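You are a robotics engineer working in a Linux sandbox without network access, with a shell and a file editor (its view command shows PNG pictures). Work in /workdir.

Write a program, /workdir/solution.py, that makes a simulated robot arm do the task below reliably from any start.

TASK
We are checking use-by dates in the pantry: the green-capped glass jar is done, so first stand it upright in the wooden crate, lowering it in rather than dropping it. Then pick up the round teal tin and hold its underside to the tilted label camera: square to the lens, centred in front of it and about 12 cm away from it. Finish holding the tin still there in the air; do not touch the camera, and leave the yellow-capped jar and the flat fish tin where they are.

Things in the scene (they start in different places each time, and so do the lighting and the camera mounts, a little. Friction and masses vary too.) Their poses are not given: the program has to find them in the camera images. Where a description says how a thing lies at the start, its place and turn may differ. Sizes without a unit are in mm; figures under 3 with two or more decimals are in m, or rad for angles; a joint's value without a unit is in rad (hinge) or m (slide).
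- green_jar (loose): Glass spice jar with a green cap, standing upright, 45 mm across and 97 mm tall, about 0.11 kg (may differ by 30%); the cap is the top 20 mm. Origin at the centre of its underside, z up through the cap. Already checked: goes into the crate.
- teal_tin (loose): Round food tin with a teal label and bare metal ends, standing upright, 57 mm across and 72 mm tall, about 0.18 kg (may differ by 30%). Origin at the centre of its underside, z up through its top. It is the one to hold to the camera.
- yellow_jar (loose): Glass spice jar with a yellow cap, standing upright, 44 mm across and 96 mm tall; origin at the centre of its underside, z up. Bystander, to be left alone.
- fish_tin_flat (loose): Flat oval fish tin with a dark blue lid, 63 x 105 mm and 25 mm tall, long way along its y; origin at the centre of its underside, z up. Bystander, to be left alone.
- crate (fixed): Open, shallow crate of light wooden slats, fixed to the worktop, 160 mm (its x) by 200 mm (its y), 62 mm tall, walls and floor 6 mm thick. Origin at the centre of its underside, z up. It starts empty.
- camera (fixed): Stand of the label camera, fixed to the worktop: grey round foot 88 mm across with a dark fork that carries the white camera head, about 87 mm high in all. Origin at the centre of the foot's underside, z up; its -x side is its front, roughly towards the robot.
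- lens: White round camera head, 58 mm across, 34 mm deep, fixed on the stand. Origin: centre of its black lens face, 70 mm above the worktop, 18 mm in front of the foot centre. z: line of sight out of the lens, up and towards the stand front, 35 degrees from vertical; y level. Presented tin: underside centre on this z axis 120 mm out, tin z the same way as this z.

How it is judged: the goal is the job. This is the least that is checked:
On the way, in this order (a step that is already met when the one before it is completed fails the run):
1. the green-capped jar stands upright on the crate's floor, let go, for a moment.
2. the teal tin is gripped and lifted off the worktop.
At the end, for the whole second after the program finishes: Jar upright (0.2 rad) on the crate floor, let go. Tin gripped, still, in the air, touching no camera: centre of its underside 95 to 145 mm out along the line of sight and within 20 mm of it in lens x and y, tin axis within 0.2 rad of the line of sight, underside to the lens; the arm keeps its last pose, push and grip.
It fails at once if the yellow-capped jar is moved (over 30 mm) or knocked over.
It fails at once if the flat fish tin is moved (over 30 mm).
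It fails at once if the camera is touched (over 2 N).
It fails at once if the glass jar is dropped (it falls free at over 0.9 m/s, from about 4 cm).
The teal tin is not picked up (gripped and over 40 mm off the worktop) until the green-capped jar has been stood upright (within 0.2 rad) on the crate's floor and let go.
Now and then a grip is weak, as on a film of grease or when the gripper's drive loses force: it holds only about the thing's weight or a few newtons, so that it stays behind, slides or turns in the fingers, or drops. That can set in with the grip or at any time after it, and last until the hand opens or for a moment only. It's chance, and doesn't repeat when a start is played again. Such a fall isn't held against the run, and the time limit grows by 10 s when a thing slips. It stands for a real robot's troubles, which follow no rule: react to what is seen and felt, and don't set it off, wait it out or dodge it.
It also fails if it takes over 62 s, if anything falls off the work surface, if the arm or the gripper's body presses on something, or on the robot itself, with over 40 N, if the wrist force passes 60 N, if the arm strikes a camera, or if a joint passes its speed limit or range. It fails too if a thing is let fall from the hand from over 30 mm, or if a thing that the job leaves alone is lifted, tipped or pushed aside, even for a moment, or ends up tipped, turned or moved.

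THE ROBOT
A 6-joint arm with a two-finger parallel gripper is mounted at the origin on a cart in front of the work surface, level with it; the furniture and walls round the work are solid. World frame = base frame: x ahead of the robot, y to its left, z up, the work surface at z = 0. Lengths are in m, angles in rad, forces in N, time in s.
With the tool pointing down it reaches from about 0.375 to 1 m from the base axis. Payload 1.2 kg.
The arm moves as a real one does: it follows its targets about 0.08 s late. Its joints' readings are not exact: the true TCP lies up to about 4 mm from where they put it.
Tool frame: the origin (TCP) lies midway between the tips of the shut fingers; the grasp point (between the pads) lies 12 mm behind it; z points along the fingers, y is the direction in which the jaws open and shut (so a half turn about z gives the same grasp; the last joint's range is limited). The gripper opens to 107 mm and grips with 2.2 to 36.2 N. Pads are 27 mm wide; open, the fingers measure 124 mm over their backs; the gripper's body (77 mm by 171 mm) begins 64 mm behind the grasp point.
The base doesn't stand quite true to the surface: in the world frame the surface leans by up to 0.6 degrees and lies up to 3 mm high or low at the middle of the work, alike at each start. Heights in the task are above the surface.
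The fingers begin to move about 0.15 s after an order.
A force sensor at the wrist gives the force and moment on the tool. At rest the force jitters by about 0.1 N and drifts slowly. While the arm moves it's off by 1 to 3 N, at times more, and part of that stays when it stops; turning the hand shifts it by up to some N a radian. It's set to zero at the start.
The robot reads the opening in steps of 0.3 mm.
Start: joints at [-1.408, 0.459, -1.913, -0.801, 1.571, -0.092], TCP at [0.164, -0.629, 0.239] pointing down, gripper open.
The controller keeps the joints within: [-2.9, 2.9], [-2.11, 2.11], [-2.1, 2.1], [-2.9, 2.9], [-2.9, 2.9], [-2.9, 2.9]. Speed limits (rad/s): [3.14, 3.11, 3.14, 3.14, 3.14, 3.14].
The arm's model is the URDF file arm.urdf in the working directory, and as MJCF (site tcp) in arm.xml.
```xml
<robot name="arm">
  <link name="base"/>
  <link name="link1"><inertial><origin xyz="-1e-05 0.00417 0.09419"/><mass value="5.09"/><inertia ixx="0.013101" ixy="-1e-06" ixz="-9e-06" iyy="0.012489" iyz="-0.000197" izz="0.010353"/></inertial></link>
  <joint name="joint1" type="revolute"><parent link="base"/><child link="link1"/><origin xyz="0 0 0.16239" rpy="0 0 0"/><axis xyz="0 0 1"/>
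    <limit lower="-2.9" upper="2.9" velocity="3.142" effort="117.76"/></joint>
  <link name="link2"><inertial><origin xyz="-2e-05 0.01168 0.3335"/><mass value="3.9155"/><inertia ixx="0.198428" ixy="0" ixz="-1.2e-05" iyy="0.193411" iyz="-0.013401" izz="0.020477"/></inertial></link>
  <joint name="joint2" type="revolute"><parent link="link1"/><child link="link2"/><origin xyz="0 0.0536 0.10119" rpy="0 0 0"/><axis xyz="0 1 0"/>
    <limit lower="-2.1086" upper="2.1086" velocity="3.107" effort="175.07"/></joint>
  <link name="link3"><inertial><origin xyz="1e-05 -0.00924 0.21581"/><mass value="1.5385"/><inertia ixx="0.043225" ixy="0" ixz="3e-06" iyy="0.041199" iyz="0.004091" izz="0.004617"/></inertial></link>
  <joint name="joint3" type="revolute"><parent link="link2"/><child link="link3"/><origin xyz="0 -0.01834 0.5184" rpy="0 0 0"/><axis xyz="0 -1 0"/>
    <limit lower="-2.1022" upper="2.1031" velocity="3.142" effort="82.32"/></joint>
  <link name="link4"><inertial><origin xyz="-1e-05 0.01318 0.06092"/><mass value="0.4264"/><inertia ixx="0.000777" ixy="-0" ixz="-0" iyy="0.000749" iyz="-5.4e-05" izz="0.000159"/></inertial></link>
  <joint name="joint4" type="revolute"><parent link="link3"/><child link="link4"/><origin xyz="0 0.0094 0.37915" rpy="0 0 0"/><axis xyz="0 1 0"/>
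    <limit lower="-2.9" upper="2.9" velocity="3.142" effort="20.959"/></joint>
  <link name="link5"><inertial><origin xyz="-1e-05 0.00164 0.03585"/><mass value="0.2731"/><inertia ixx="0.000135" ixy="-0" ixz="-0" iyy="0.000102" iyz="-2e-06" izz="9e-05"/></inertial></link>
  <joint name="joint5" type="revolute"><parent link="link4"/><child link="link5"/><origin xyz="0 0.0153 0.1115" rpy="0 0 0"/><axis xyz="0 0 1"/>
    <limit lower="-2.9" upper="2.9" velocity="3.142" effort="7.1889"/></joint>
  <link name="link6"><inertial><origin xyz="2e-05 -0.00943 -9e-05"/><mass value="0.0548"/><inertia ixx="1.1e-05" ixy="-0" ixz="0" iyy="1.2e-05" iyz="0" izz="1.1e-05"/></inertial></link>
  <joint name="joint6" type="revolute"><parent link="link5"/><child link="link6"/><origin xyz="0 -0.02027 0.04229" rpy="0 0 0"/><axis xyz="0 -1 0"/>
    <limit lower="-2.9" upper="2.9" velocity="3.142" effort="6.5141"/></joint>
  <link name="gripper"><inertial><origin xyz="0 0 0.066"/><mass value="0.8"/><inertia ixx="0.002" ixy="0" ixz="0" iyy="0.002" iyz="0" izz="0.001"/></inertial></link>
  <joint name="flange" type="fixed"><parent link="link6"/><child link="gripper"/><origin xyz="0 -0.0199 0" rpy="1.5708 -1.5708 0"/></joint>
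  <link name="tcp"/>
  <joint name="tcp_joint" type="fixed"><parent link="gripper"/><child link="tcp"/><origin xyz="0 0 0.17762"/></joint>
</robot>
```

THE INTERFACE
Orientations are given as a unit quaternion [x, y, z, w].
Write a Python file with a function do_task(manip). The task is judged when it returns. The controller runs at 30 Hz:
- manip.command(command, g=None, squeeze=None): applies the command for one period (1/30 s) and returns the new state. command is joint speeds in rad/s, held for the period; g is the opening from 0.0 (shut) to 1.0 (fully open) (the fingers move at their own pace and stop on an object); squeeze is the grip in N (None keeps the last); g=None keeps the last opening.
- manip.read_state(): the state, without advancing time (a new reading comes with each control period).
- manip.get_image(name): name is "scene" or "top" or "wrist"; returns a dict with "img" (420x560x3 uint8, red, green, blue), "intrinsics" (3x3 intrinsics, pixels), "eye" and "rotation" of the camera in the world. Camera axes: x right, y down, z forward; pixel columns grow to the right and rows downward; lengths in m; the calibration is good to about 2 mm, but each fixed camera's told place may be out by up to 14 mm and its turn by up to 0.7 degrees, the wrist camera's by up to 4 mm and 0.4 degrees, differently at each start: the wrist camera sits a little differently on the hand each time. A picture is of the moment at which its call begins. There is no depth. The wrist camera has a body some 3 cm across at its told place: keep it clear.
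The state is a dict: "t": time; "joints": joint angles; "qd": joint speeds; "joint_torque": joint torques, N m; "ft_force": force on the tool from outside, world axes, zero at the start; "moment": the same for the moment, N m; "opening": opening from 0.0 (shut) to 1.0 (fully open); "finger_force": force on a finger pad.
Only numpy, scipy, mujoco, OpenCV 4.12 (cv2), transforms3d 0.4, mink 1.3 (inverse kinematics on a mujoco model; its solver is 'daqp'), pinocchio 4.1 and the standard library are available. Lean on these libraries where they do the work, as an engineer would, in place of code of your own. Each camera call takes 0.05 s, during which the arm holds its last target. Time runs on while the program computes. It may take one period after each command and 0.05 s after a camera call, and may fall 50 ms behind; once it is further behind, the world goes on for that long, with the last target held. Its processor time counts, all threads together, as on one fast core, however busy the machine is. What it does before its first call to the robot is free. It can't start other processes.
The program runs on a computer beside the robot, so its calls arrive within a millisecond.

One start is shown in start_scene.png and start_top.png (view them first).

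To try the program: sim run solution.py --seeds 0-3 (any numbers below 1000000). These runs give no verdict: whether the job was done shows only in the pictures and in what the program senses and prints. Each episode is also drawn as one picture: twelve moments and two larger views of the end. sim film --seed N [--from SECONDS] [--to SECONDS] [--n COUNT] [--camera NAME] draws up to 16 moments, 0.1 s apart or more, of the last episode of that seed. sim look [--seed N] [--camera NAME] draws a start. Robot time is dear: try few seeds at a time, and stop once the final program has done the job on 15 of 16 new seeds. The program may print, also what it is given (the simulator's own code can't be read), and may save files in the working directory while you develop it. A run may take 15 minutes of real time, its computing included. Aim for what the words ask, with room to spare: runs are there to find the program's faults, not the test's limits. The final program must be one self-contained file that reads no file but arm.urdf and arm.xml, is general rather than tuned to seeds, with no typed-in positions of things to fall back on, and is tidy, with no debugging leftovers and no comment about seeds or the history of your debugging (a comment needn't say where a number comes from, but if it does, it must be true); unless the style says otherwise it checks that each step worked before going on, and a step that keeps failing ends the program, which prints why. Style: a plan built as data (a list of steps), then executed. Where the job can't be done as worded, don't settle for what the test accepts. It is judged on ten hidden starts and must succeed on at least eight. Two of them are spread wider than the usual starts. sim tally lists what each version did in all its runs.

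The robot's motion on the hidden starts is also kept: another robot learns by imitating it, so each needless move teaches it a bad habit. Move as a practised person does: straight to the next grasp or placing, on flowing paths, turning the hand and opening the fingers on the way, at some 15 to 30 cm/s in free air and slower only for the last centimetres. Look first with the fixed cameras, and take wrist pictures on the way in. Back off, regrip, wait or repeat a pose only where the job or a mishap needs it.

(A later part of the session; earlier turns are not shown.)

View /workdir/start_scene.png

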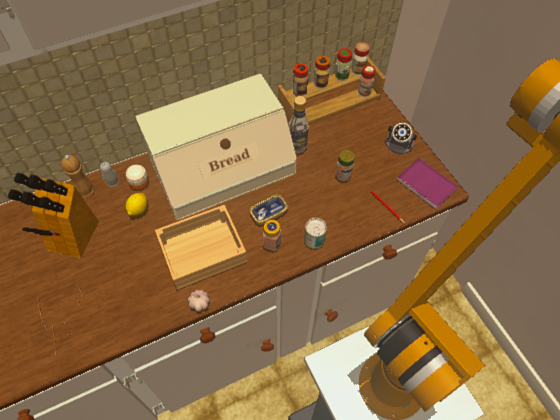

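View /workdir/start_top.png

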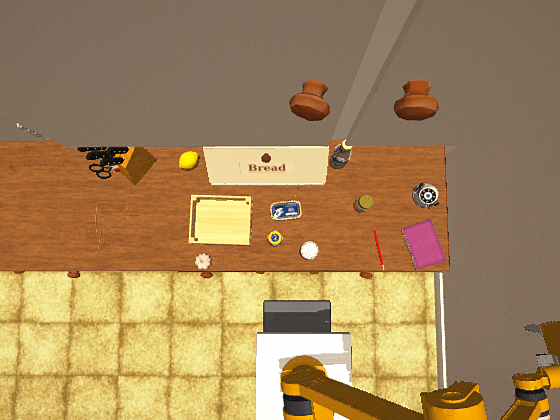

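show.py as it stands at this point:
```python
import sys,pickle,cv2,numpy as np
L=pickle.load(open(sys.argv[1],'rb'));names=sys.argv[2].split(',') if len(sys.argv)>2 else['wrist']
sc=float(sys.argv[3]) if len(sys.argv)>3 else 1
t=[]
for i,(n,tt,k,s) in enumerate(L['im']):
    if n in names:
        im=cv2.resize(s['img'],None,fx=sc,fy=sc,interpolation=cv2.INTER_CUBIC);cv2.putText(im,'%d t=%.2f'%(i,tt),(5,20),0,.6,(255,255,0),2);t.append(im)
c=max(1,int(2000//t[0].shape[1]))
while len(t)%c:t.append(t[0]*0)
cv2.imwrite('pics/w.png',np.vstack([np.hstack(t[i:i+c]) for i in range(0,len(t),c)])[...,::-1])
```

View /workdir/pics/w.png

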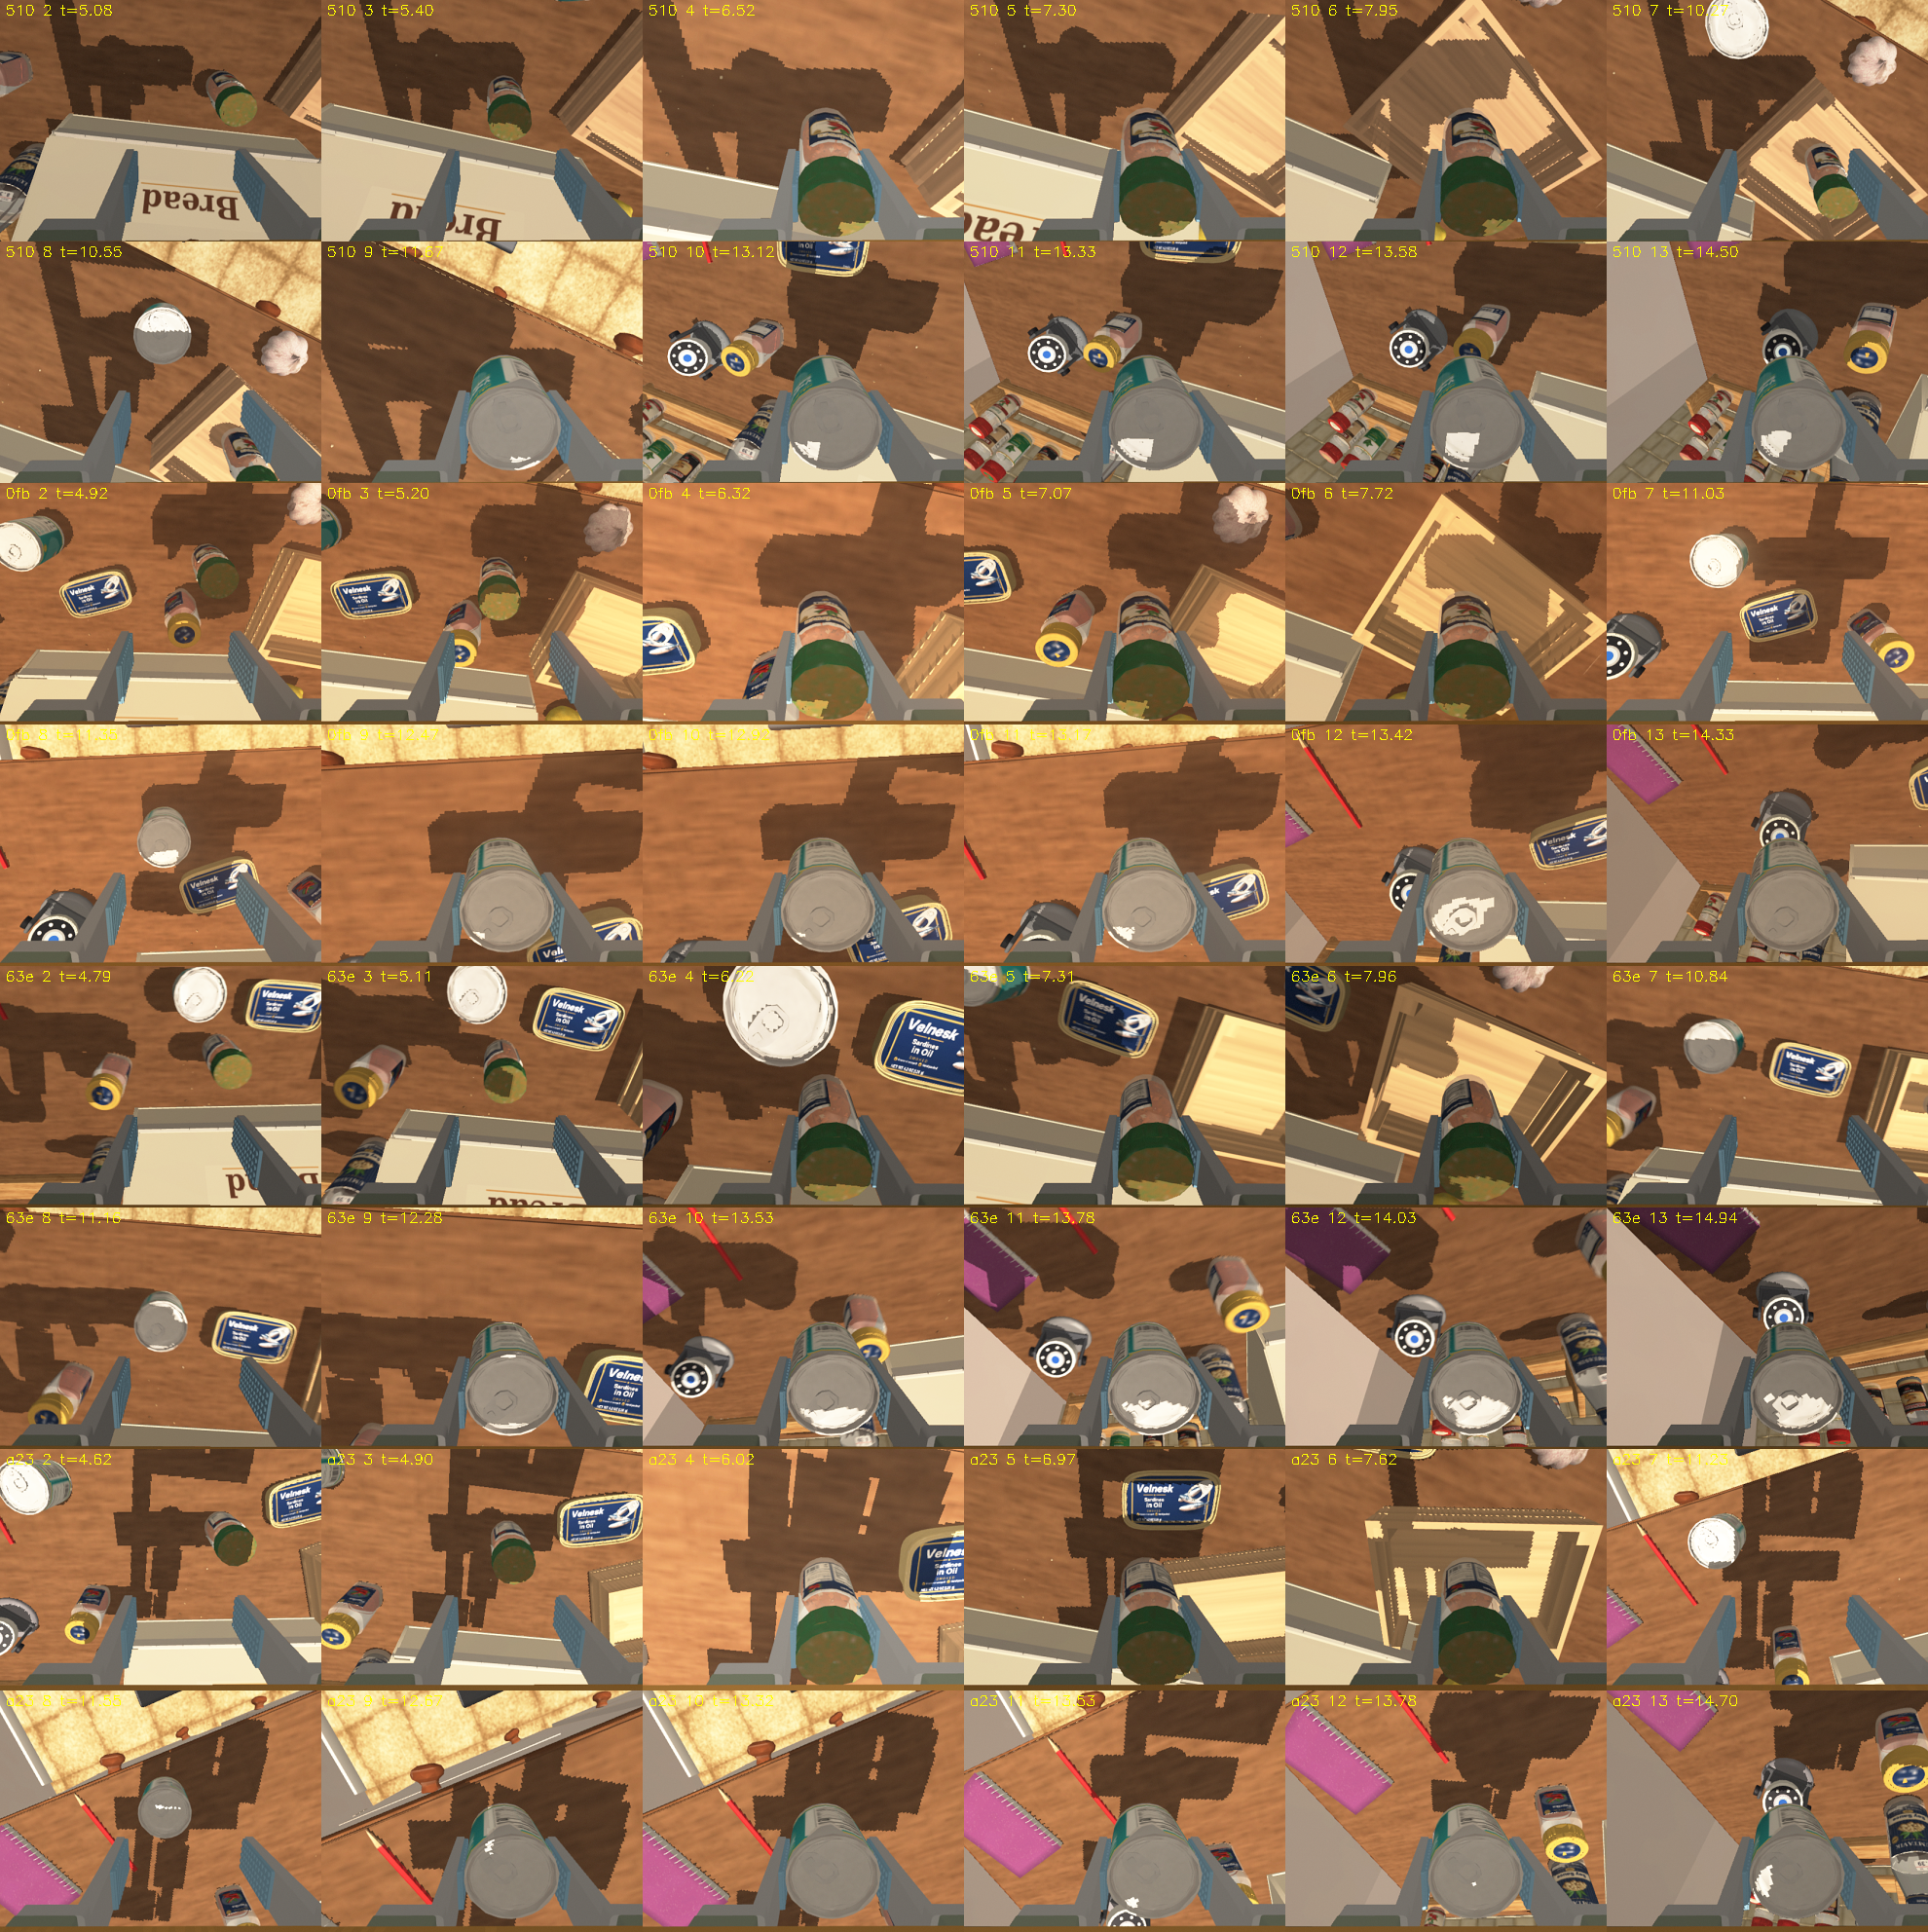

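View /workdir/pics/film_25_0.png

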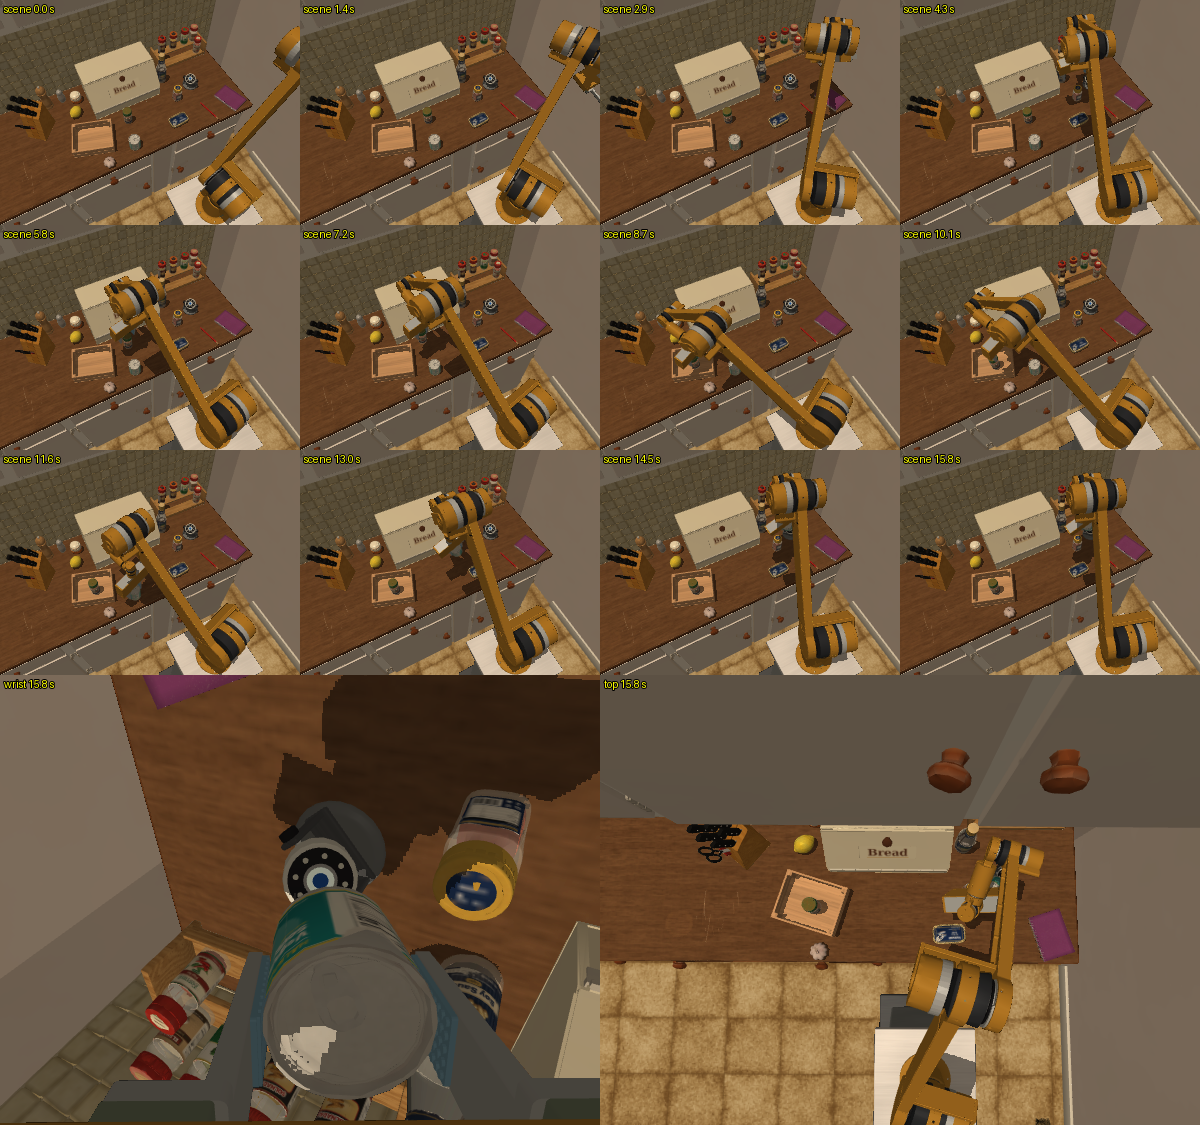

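```bash
cd /workdir; cp solution.py v1.py; cat solution.py log.py > exp2.py; cat >> exp2.py <<'E'
def do_task(m):
    r=Rec(m);j=Job(r,Kinematics());a=j.arm
    def go(p,h,t,z=.2): a.follow(arch(a.tool,Pose(np.array(p),hand_turn(h,t)),z))
    try:
        j.survey()
        for it,sp,xy in((JAR,'crate_spots',(.53,.06)),(TIN,'show_spots',(.54,-.0))):
            if it is TIN: xy=(.55,.19)
            j.grasp(it,sp)
            go([*xy,.075 if it is JAR else .065],.1,.9,.16)
            a.set_fingers(.107);a.wait(.8)
            go([xy[0]-.02,xy[1],.17],.1,.5,.17);a.wait(.3);a.look()
        go([.53,.12,.15],1.2,.3,.15);a.wait(.2);a.look()
        go([.53,.22,.14],-1.2,.2,.14);a.wait(.2);a.look()
        go([.62,.19,.2],.3,-.1,.2);a.wait(.2);a.look()
        go([.35,-.4,.25],-.85,.3,.25);a.wait(.2);r.get_image('top');r.get_image('scene')
    finally: r.save()
E
sim run exp2.py --seeds 0
```

```text
seed 0: stopped at 6.45 s: the program stopped with an error, or used up its computing time (6.45 s, 0.17 s of it while the program computed)
  peaks (forces smoothed over 0.04 s; joint_speed as a share of its limit): {'wrist_N': 2.1, 'joint_speed': 0.53}
  printed:
    Traceback (most recent call last):
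      File "/workdir/exp2.py", line 732, in do_task
        go([*xy,.075 if it is JAR else .065],.1,.9,.16)
        ~~^^^^^^^^^^^^^^^^^^^^^^^^^^^^^^^^^^^^^^^^^^^^^
      File "/workdir/exp2.py", line 726, in go
        def go(p,h,t,z=.2): a.follow(arch(a.tool,Pose(np.array(p),hand_turn(h,t)),z))
                            ~~~~~~~~^^^^^^^^^^^^^^^^^^^^^^^^^^^^^^^^^^^^^^^^^^^^^^^^^
      File "/workdir/exp2.py", line 502, in follow
        path, left = self.timed(poses, creep, end_speed)
                     ~~~~~~~~~~^^^^^^^^^^^^^^^^^^^^^^^^^
      File "/workdir/exp2.py", line 478, in timed
        raise Mishap("the path is out of reach")
    program.Mishap: the path is out of reach
    LOG data/run_de7649.pkl
seed 0 drawn, picture: /workdir/pics/film_26_0.png
1 run
```

```bash
cd /workdir; python3 - <<'E'
s=open('exp2.py').read()
s=s.replace("(.53,.06)","(.555,.04)").replace("xy=(.55,.19)","xy=(.56,.17)").replace(".1,.9,.16)","bearing(xy)+.35,.8 if it is JAR else .85,.16)").replace("go([xy[0]-.02,xy[1],.17],.1,.5,.17)","go([xy[0]-.02,xy[1],.17],.3,.4,.17)").replace("[.53,.12,.15],1.2,.3","[.5,.12,.15],1.2,.4").replace("[.53,.22,.14],-1.2,.2","[.5,.22,.15],-.9,.3").replace("[.62,.19,.2],.3,-.1","[.58,.19,.22],.3,-.0")
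open('exp2.py','w').write(s)
import exp2,re
src=open('fake.py').read().split('K=S')[0];exec(src)
f=F(pickle.load(open('data/s1.pkl','rb')));exp2.Rec.save=lambda s:0;exp2.do_task(f)
K=S.Kinematics();W=[]
for q in f.Q: K.tool(q);W.append([K.config.data.body(b).xpos.copy() for b in('link3','link4','link5')])
print(S.BackOfWorktop.distance(np.array(W)).min(0),abs(np.array(f.Q)).max(0))
E
```

```text
[0.18 0.08 0.14] [1.41 0.99 1.91 2.79 2.02 1.33]
```

```bash
cd /workdir; sim run exp2.py --seeds 0 | tee o.txt; python3 show.py $(grep -o 'data/run.*pkl' o.txt) wrist,top,scene 1.18
```

View /workdir/pics/w.png

```text
seed 0: ran (26.52 s, 0.21 s of it while the program computed)
  peaks (forces smoothed over 0.04 s; joint_speed as a share of its limit): {'wrist_N': 3.13, 'joint_speed': 0.53}
  printed:
    LOG data/run_3e6b16.pkl
seed 0 drawn, picture: /workdir/pics/film_27_0.png
1 run
```

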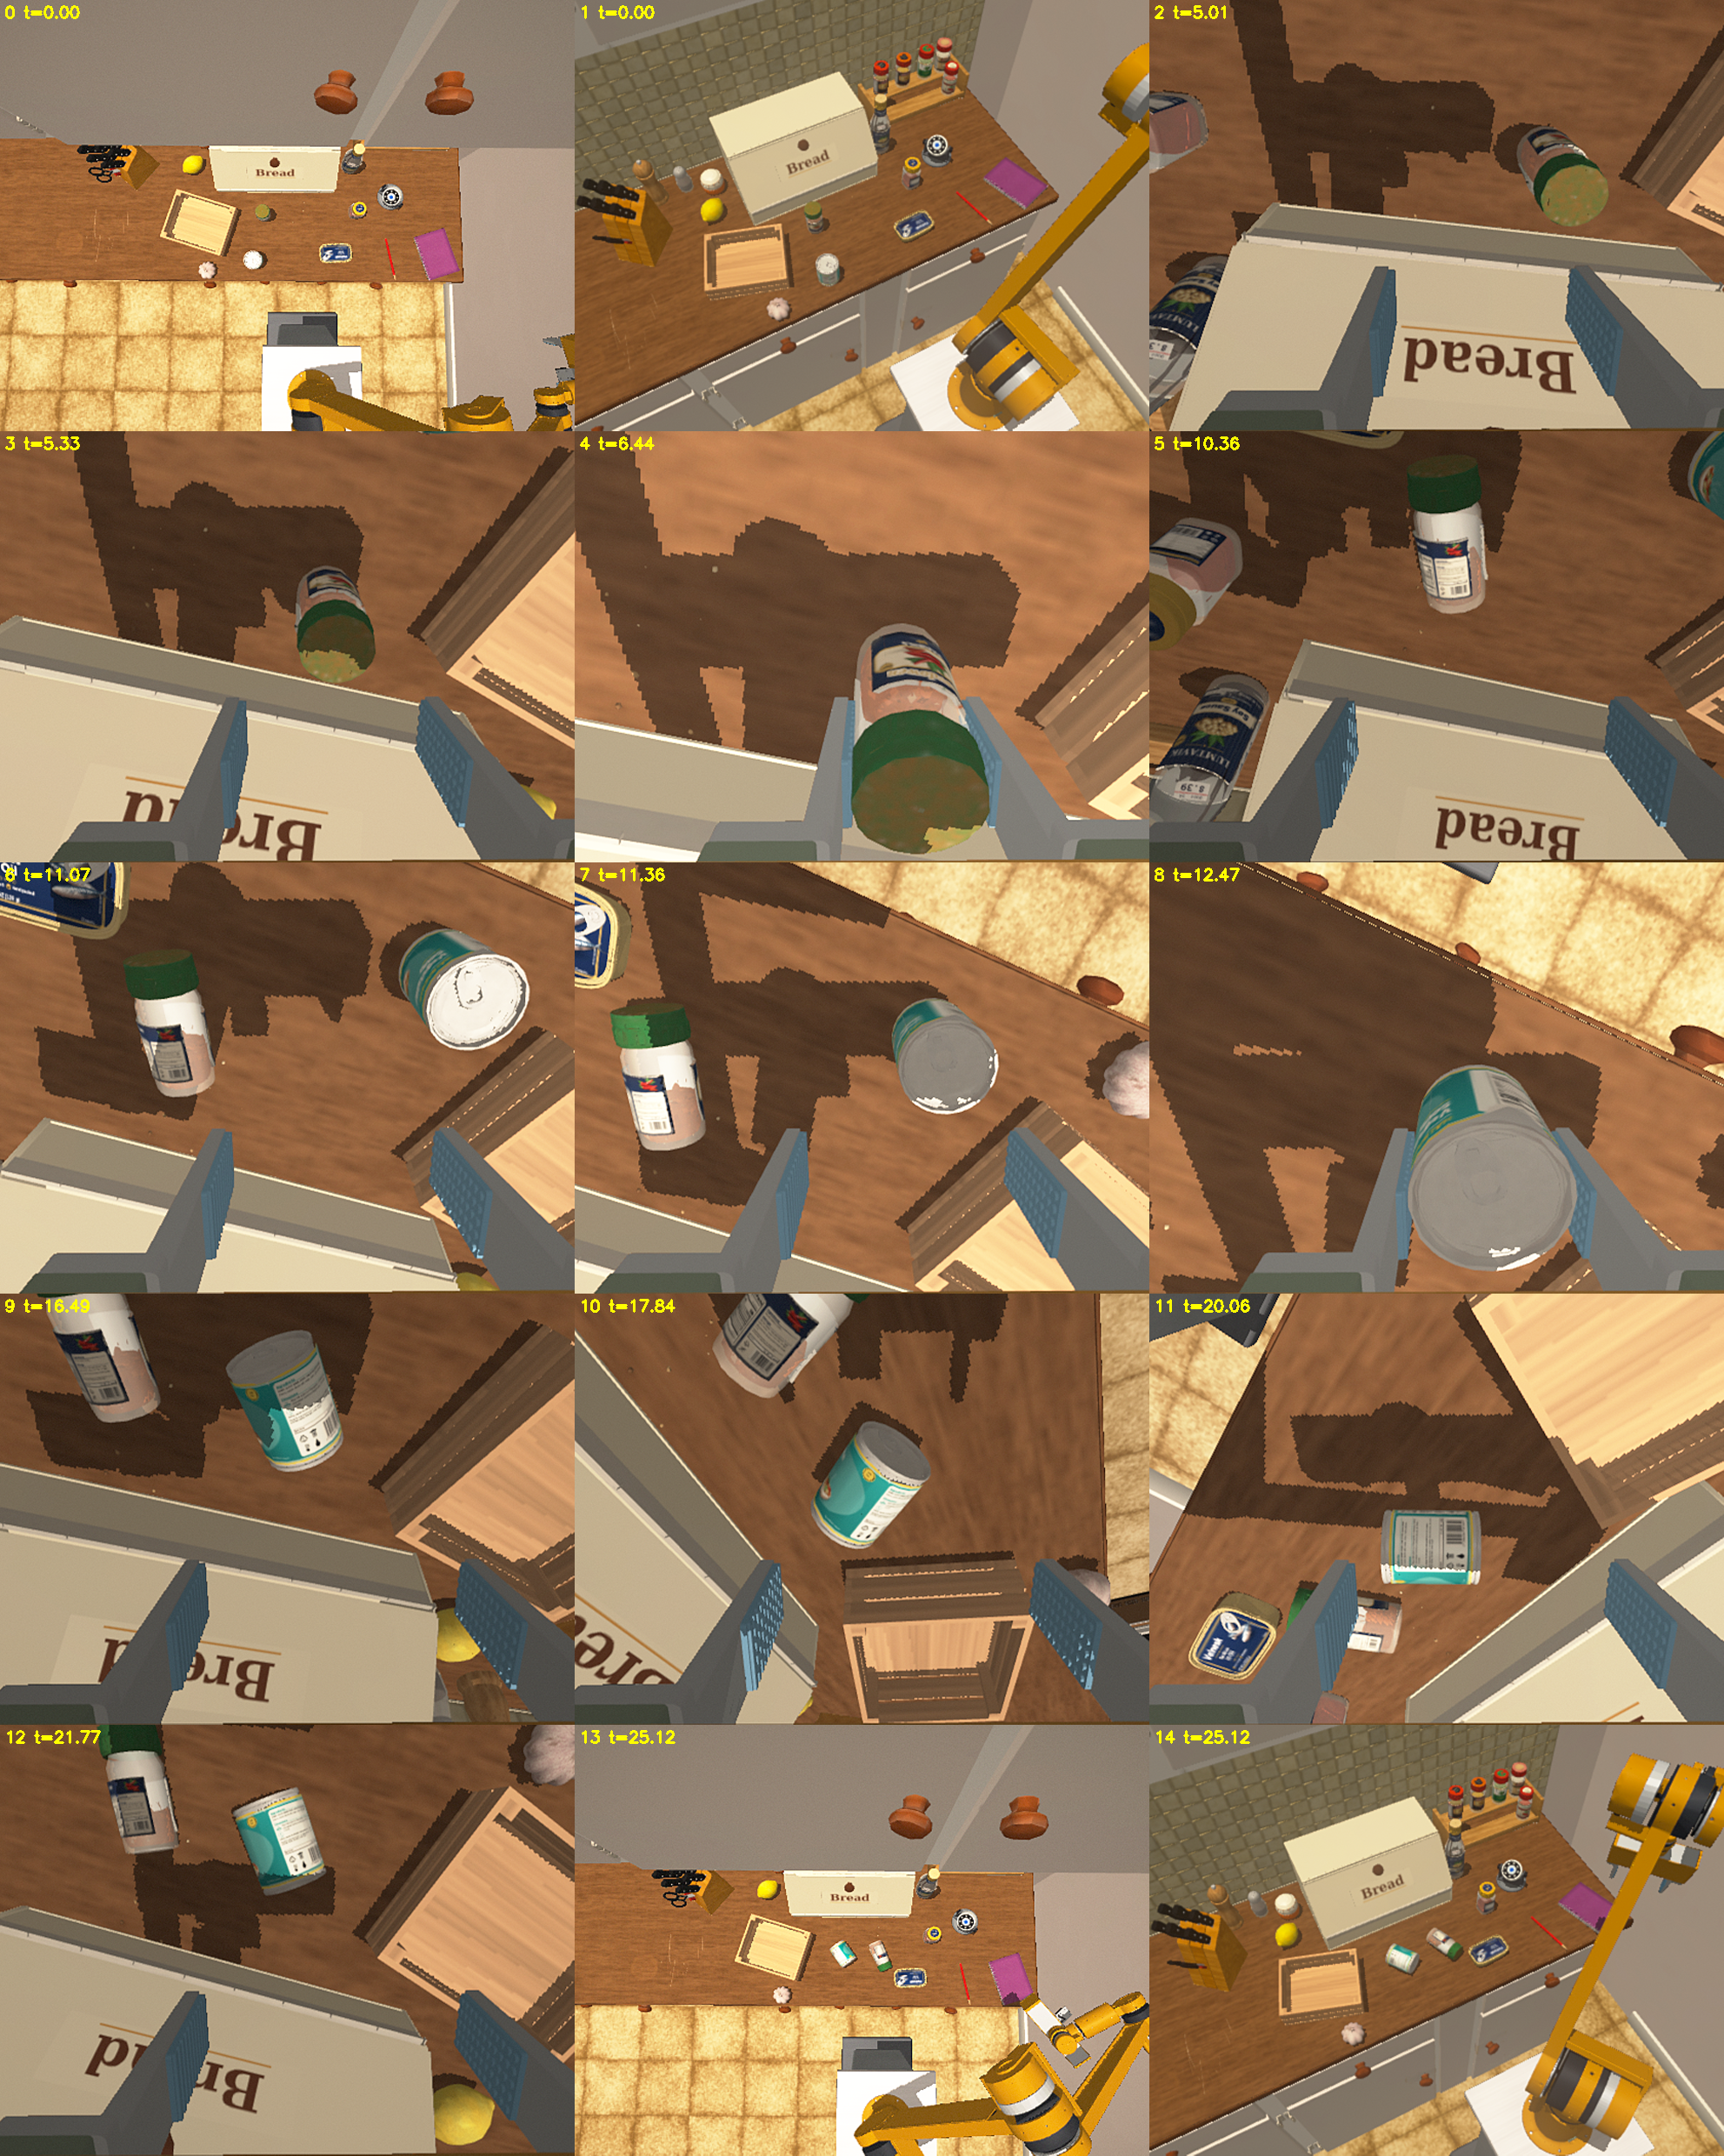

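```bash
cd /workdir; cat > unw.py <<'E'
import pickle,cv2,numpy as np,solution as S
K=S.Kinematics();out=[]
def unwrap(v,pose):
    ang,z=np.meshgrid(np.linspace(0,2*np.pi,360),np.linspace(.072,0,144))
    n=np.stack([np.cos(ang),np.sin(ang),0*z],-1);P=pose.apply(n*.0285+z[...,None]*S.UP);N=n@pose.R.T
    d=v.eye-P;f=(d*N).sum(-1)/np.linalg.norm(d,axis=-1);uv=v.project(P).astype('f4')
    return cv2.remap(v.image,uv[...,0],uv[...,1],cv2.INTER_CUBIC),f
for f in '510daf 0fbd07 63e38b a23845 3e6b16'.split():
    L=pickle.load(open('data/run_%s.pkl'%f,'rb'))
    ti=[i for i,s in enumerate(L['st']) if s['finger_force']>25][0];t=K.tool(L['st'][ti]['joints']);p=t.p-.012*t.R[:,2];pose=S.Pose(np.r_[p[:2],0])
    best=np.zeros((144,360));im=np.zeros((144,360,3),'u1')
    for n,tt,k,s in L['im']:
        if n=='wrist' and k<=ti+2:
            v=S.View(s);uv=v.project(pose.p+[0,0,.04])
            if not(20<uv[0]<540 and 20<uv[1]<400):continue
            sc,pp=S.find_outline(v,S.TIN,pose,.01)
            if sc<.5:continue
            u,fc=unwrap(v,pp);m=fc>best;im[m]=u[m];best[m]=fc[m]
    out.append(im)
L=pickle.load(open('data/run_3e6b16.pkl','rb'))
for i in(9,10,11,12):
    v=S.View(L['im'][i][3])
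    sc,pp=max((S.find_outline(v,S.TIN,S.Pose(np.array([.56,.17,.0285]),S.turn(y,-np.pi/2)),.04) for y in np.arange(0,1.2,.05)),key=lambda a:a[0]);print(sc,pp.p,pp.R[:,2])
    u,fc=unwrap(v,pp);u[fc<.1]=0;out.append(u)
cv2.imwrite('pics/r.png',cv2.resize(np.vstack([np.hstack(out[i:i+3]) for i in(0,3,6)]),None,fx=1.8,fy=1.8)[...,::-1])
E
python3 unw.py
```

View /workdir/pics/r.png

```text
0.7810623049736023 [0.56020771 0.16933192 0.0285    ] [-7.96083799e-01 -6.05186406e-01  1.11022302e-16]
0.745204746723175 [0.5571942  0.17307157 0.0285    ] [-7.96083799e-01 -6.05186406e-01  1.11022302e-16]
0.8441844582557678 [0.56000269 0.1633352  0.0285    ] [-7.96083799e-01 -6.05186406e-01  1.11022302e-16]
0.8193299174308777 [0.55863405 0.16868145 0.0285    ] [-7.96083799e-01 -6.05186406e-01  1.11022302e-16]
```

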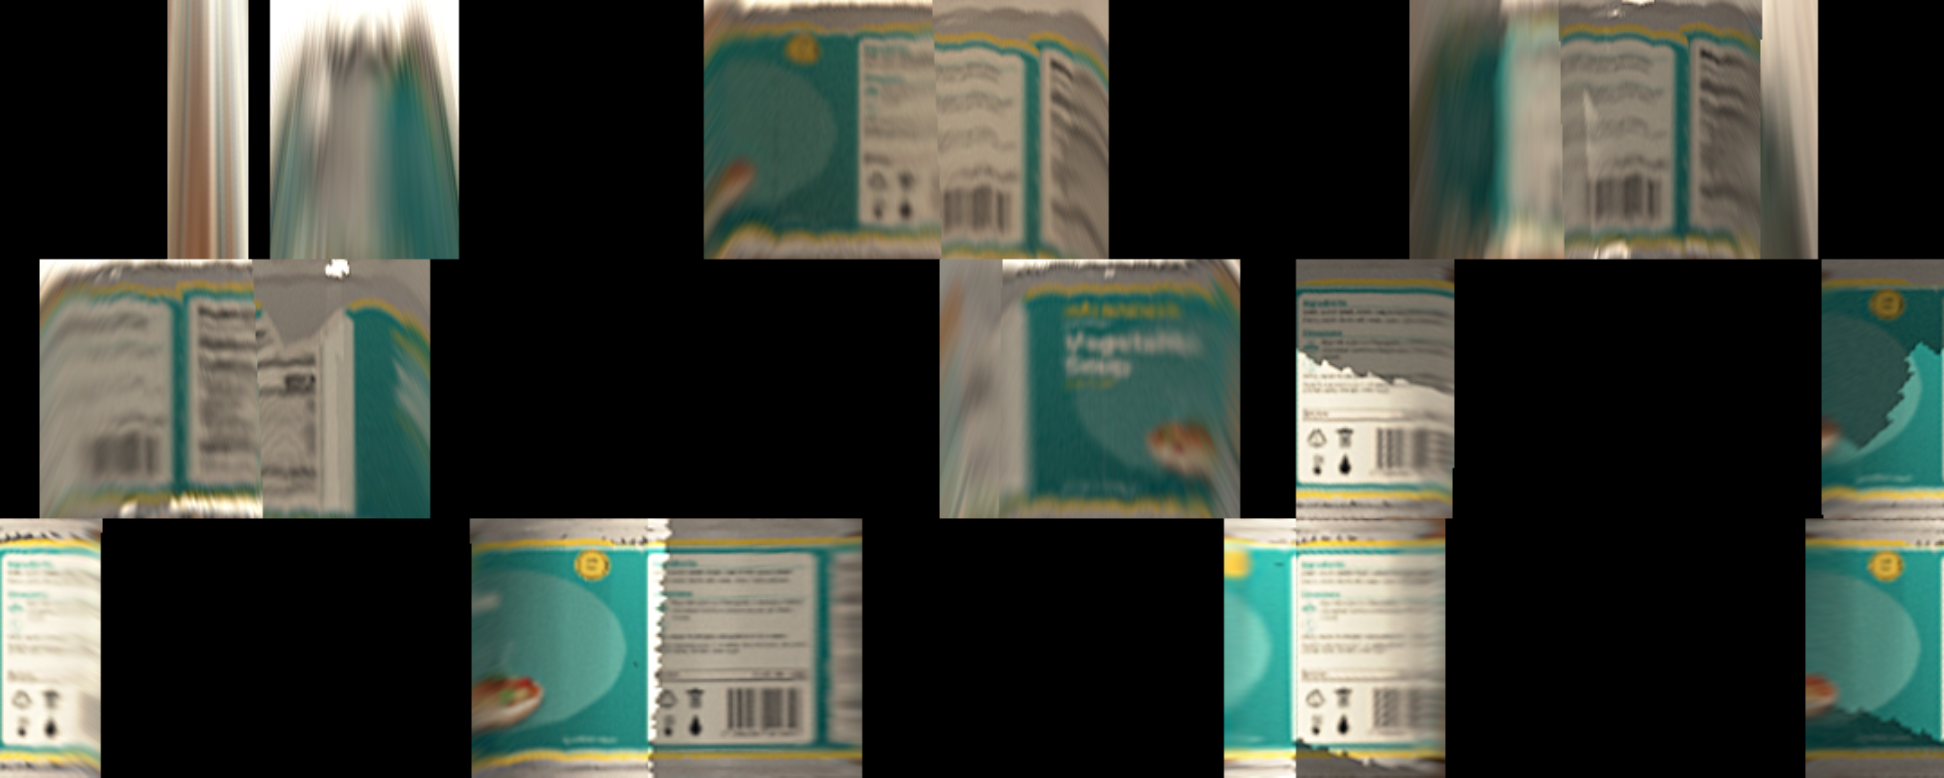

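```bash
cd /workdir; cat v1.py log.py > exp3.py; cat >> exp3.py <<'E'
def do_task(m):
    r=Rec(m);j=Job(r,Kinematics());a=j.arm;X=[]
    try:
        j.survey()
        for it,sp in((JAR,'crate_spots'),(TIN,'show_spots')):
            j.grasp(it,sp);t0=a.tool;ref=len(r.im)-1;a.set_fingers(a.gap+.003);a.wait(.3);g=t0.apply(np.array([0,0,-.012]))
            for dz,pit in((0,0),(.003,0),(.007,0),(.018,0),(.033,0),(.02,12),(.01,25),(.004,7),(.004,-8)):
                R=t0.R@turn(0,-np.radians(pit));goal=Pose(g+dz*UP+.012*R[:,2],R)
                q=a.kin.solve(goal,a.target)
                if q is None: continue
                q0=a.target.copy();n=int(8+abs(q-q0).max()*40)
                for k in range(n): a.tick(q0+(q-q0)*ease((k+1)/n))
                a.wait(.17);a.look();X.append((it.name,ref,len(r.im)-1,t0.p,t0.R,j.held.p,j.held.R,a.tool.p,a.tool.R))
            a.set_fingers(it.opening);a.wait(.3)
    finally: r.save(X)
E
sim run exp3.py --seeds 0,3 | tee o.txt
```

```text
seed 0: ran (23.34 s, 0.17 s of it while the program computed)
  peaks (forces smoothed over 0.04 s; joint_speed as a share of its limit): {'wrist_N': 2.2, 'joint_speed': 0.53}
  printed:
    LOG data/run_908342.pkl
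seed 3: ran (23.13 s, 0.2 s of it while the program computed)
  peaks (forces smoothed over 0.04 s; joint_speed as a share of its limit): {'wrist_N': 2.17, 'joint_speed': 0.52}
  printed:
    LOG data/run_6a7cb3.pkl
seed 0 drawn, picture: /workdir/pics/film_29_0.png
seed 3 drawn, picture: /workdir/pics/film_29_3.png
2 run
```

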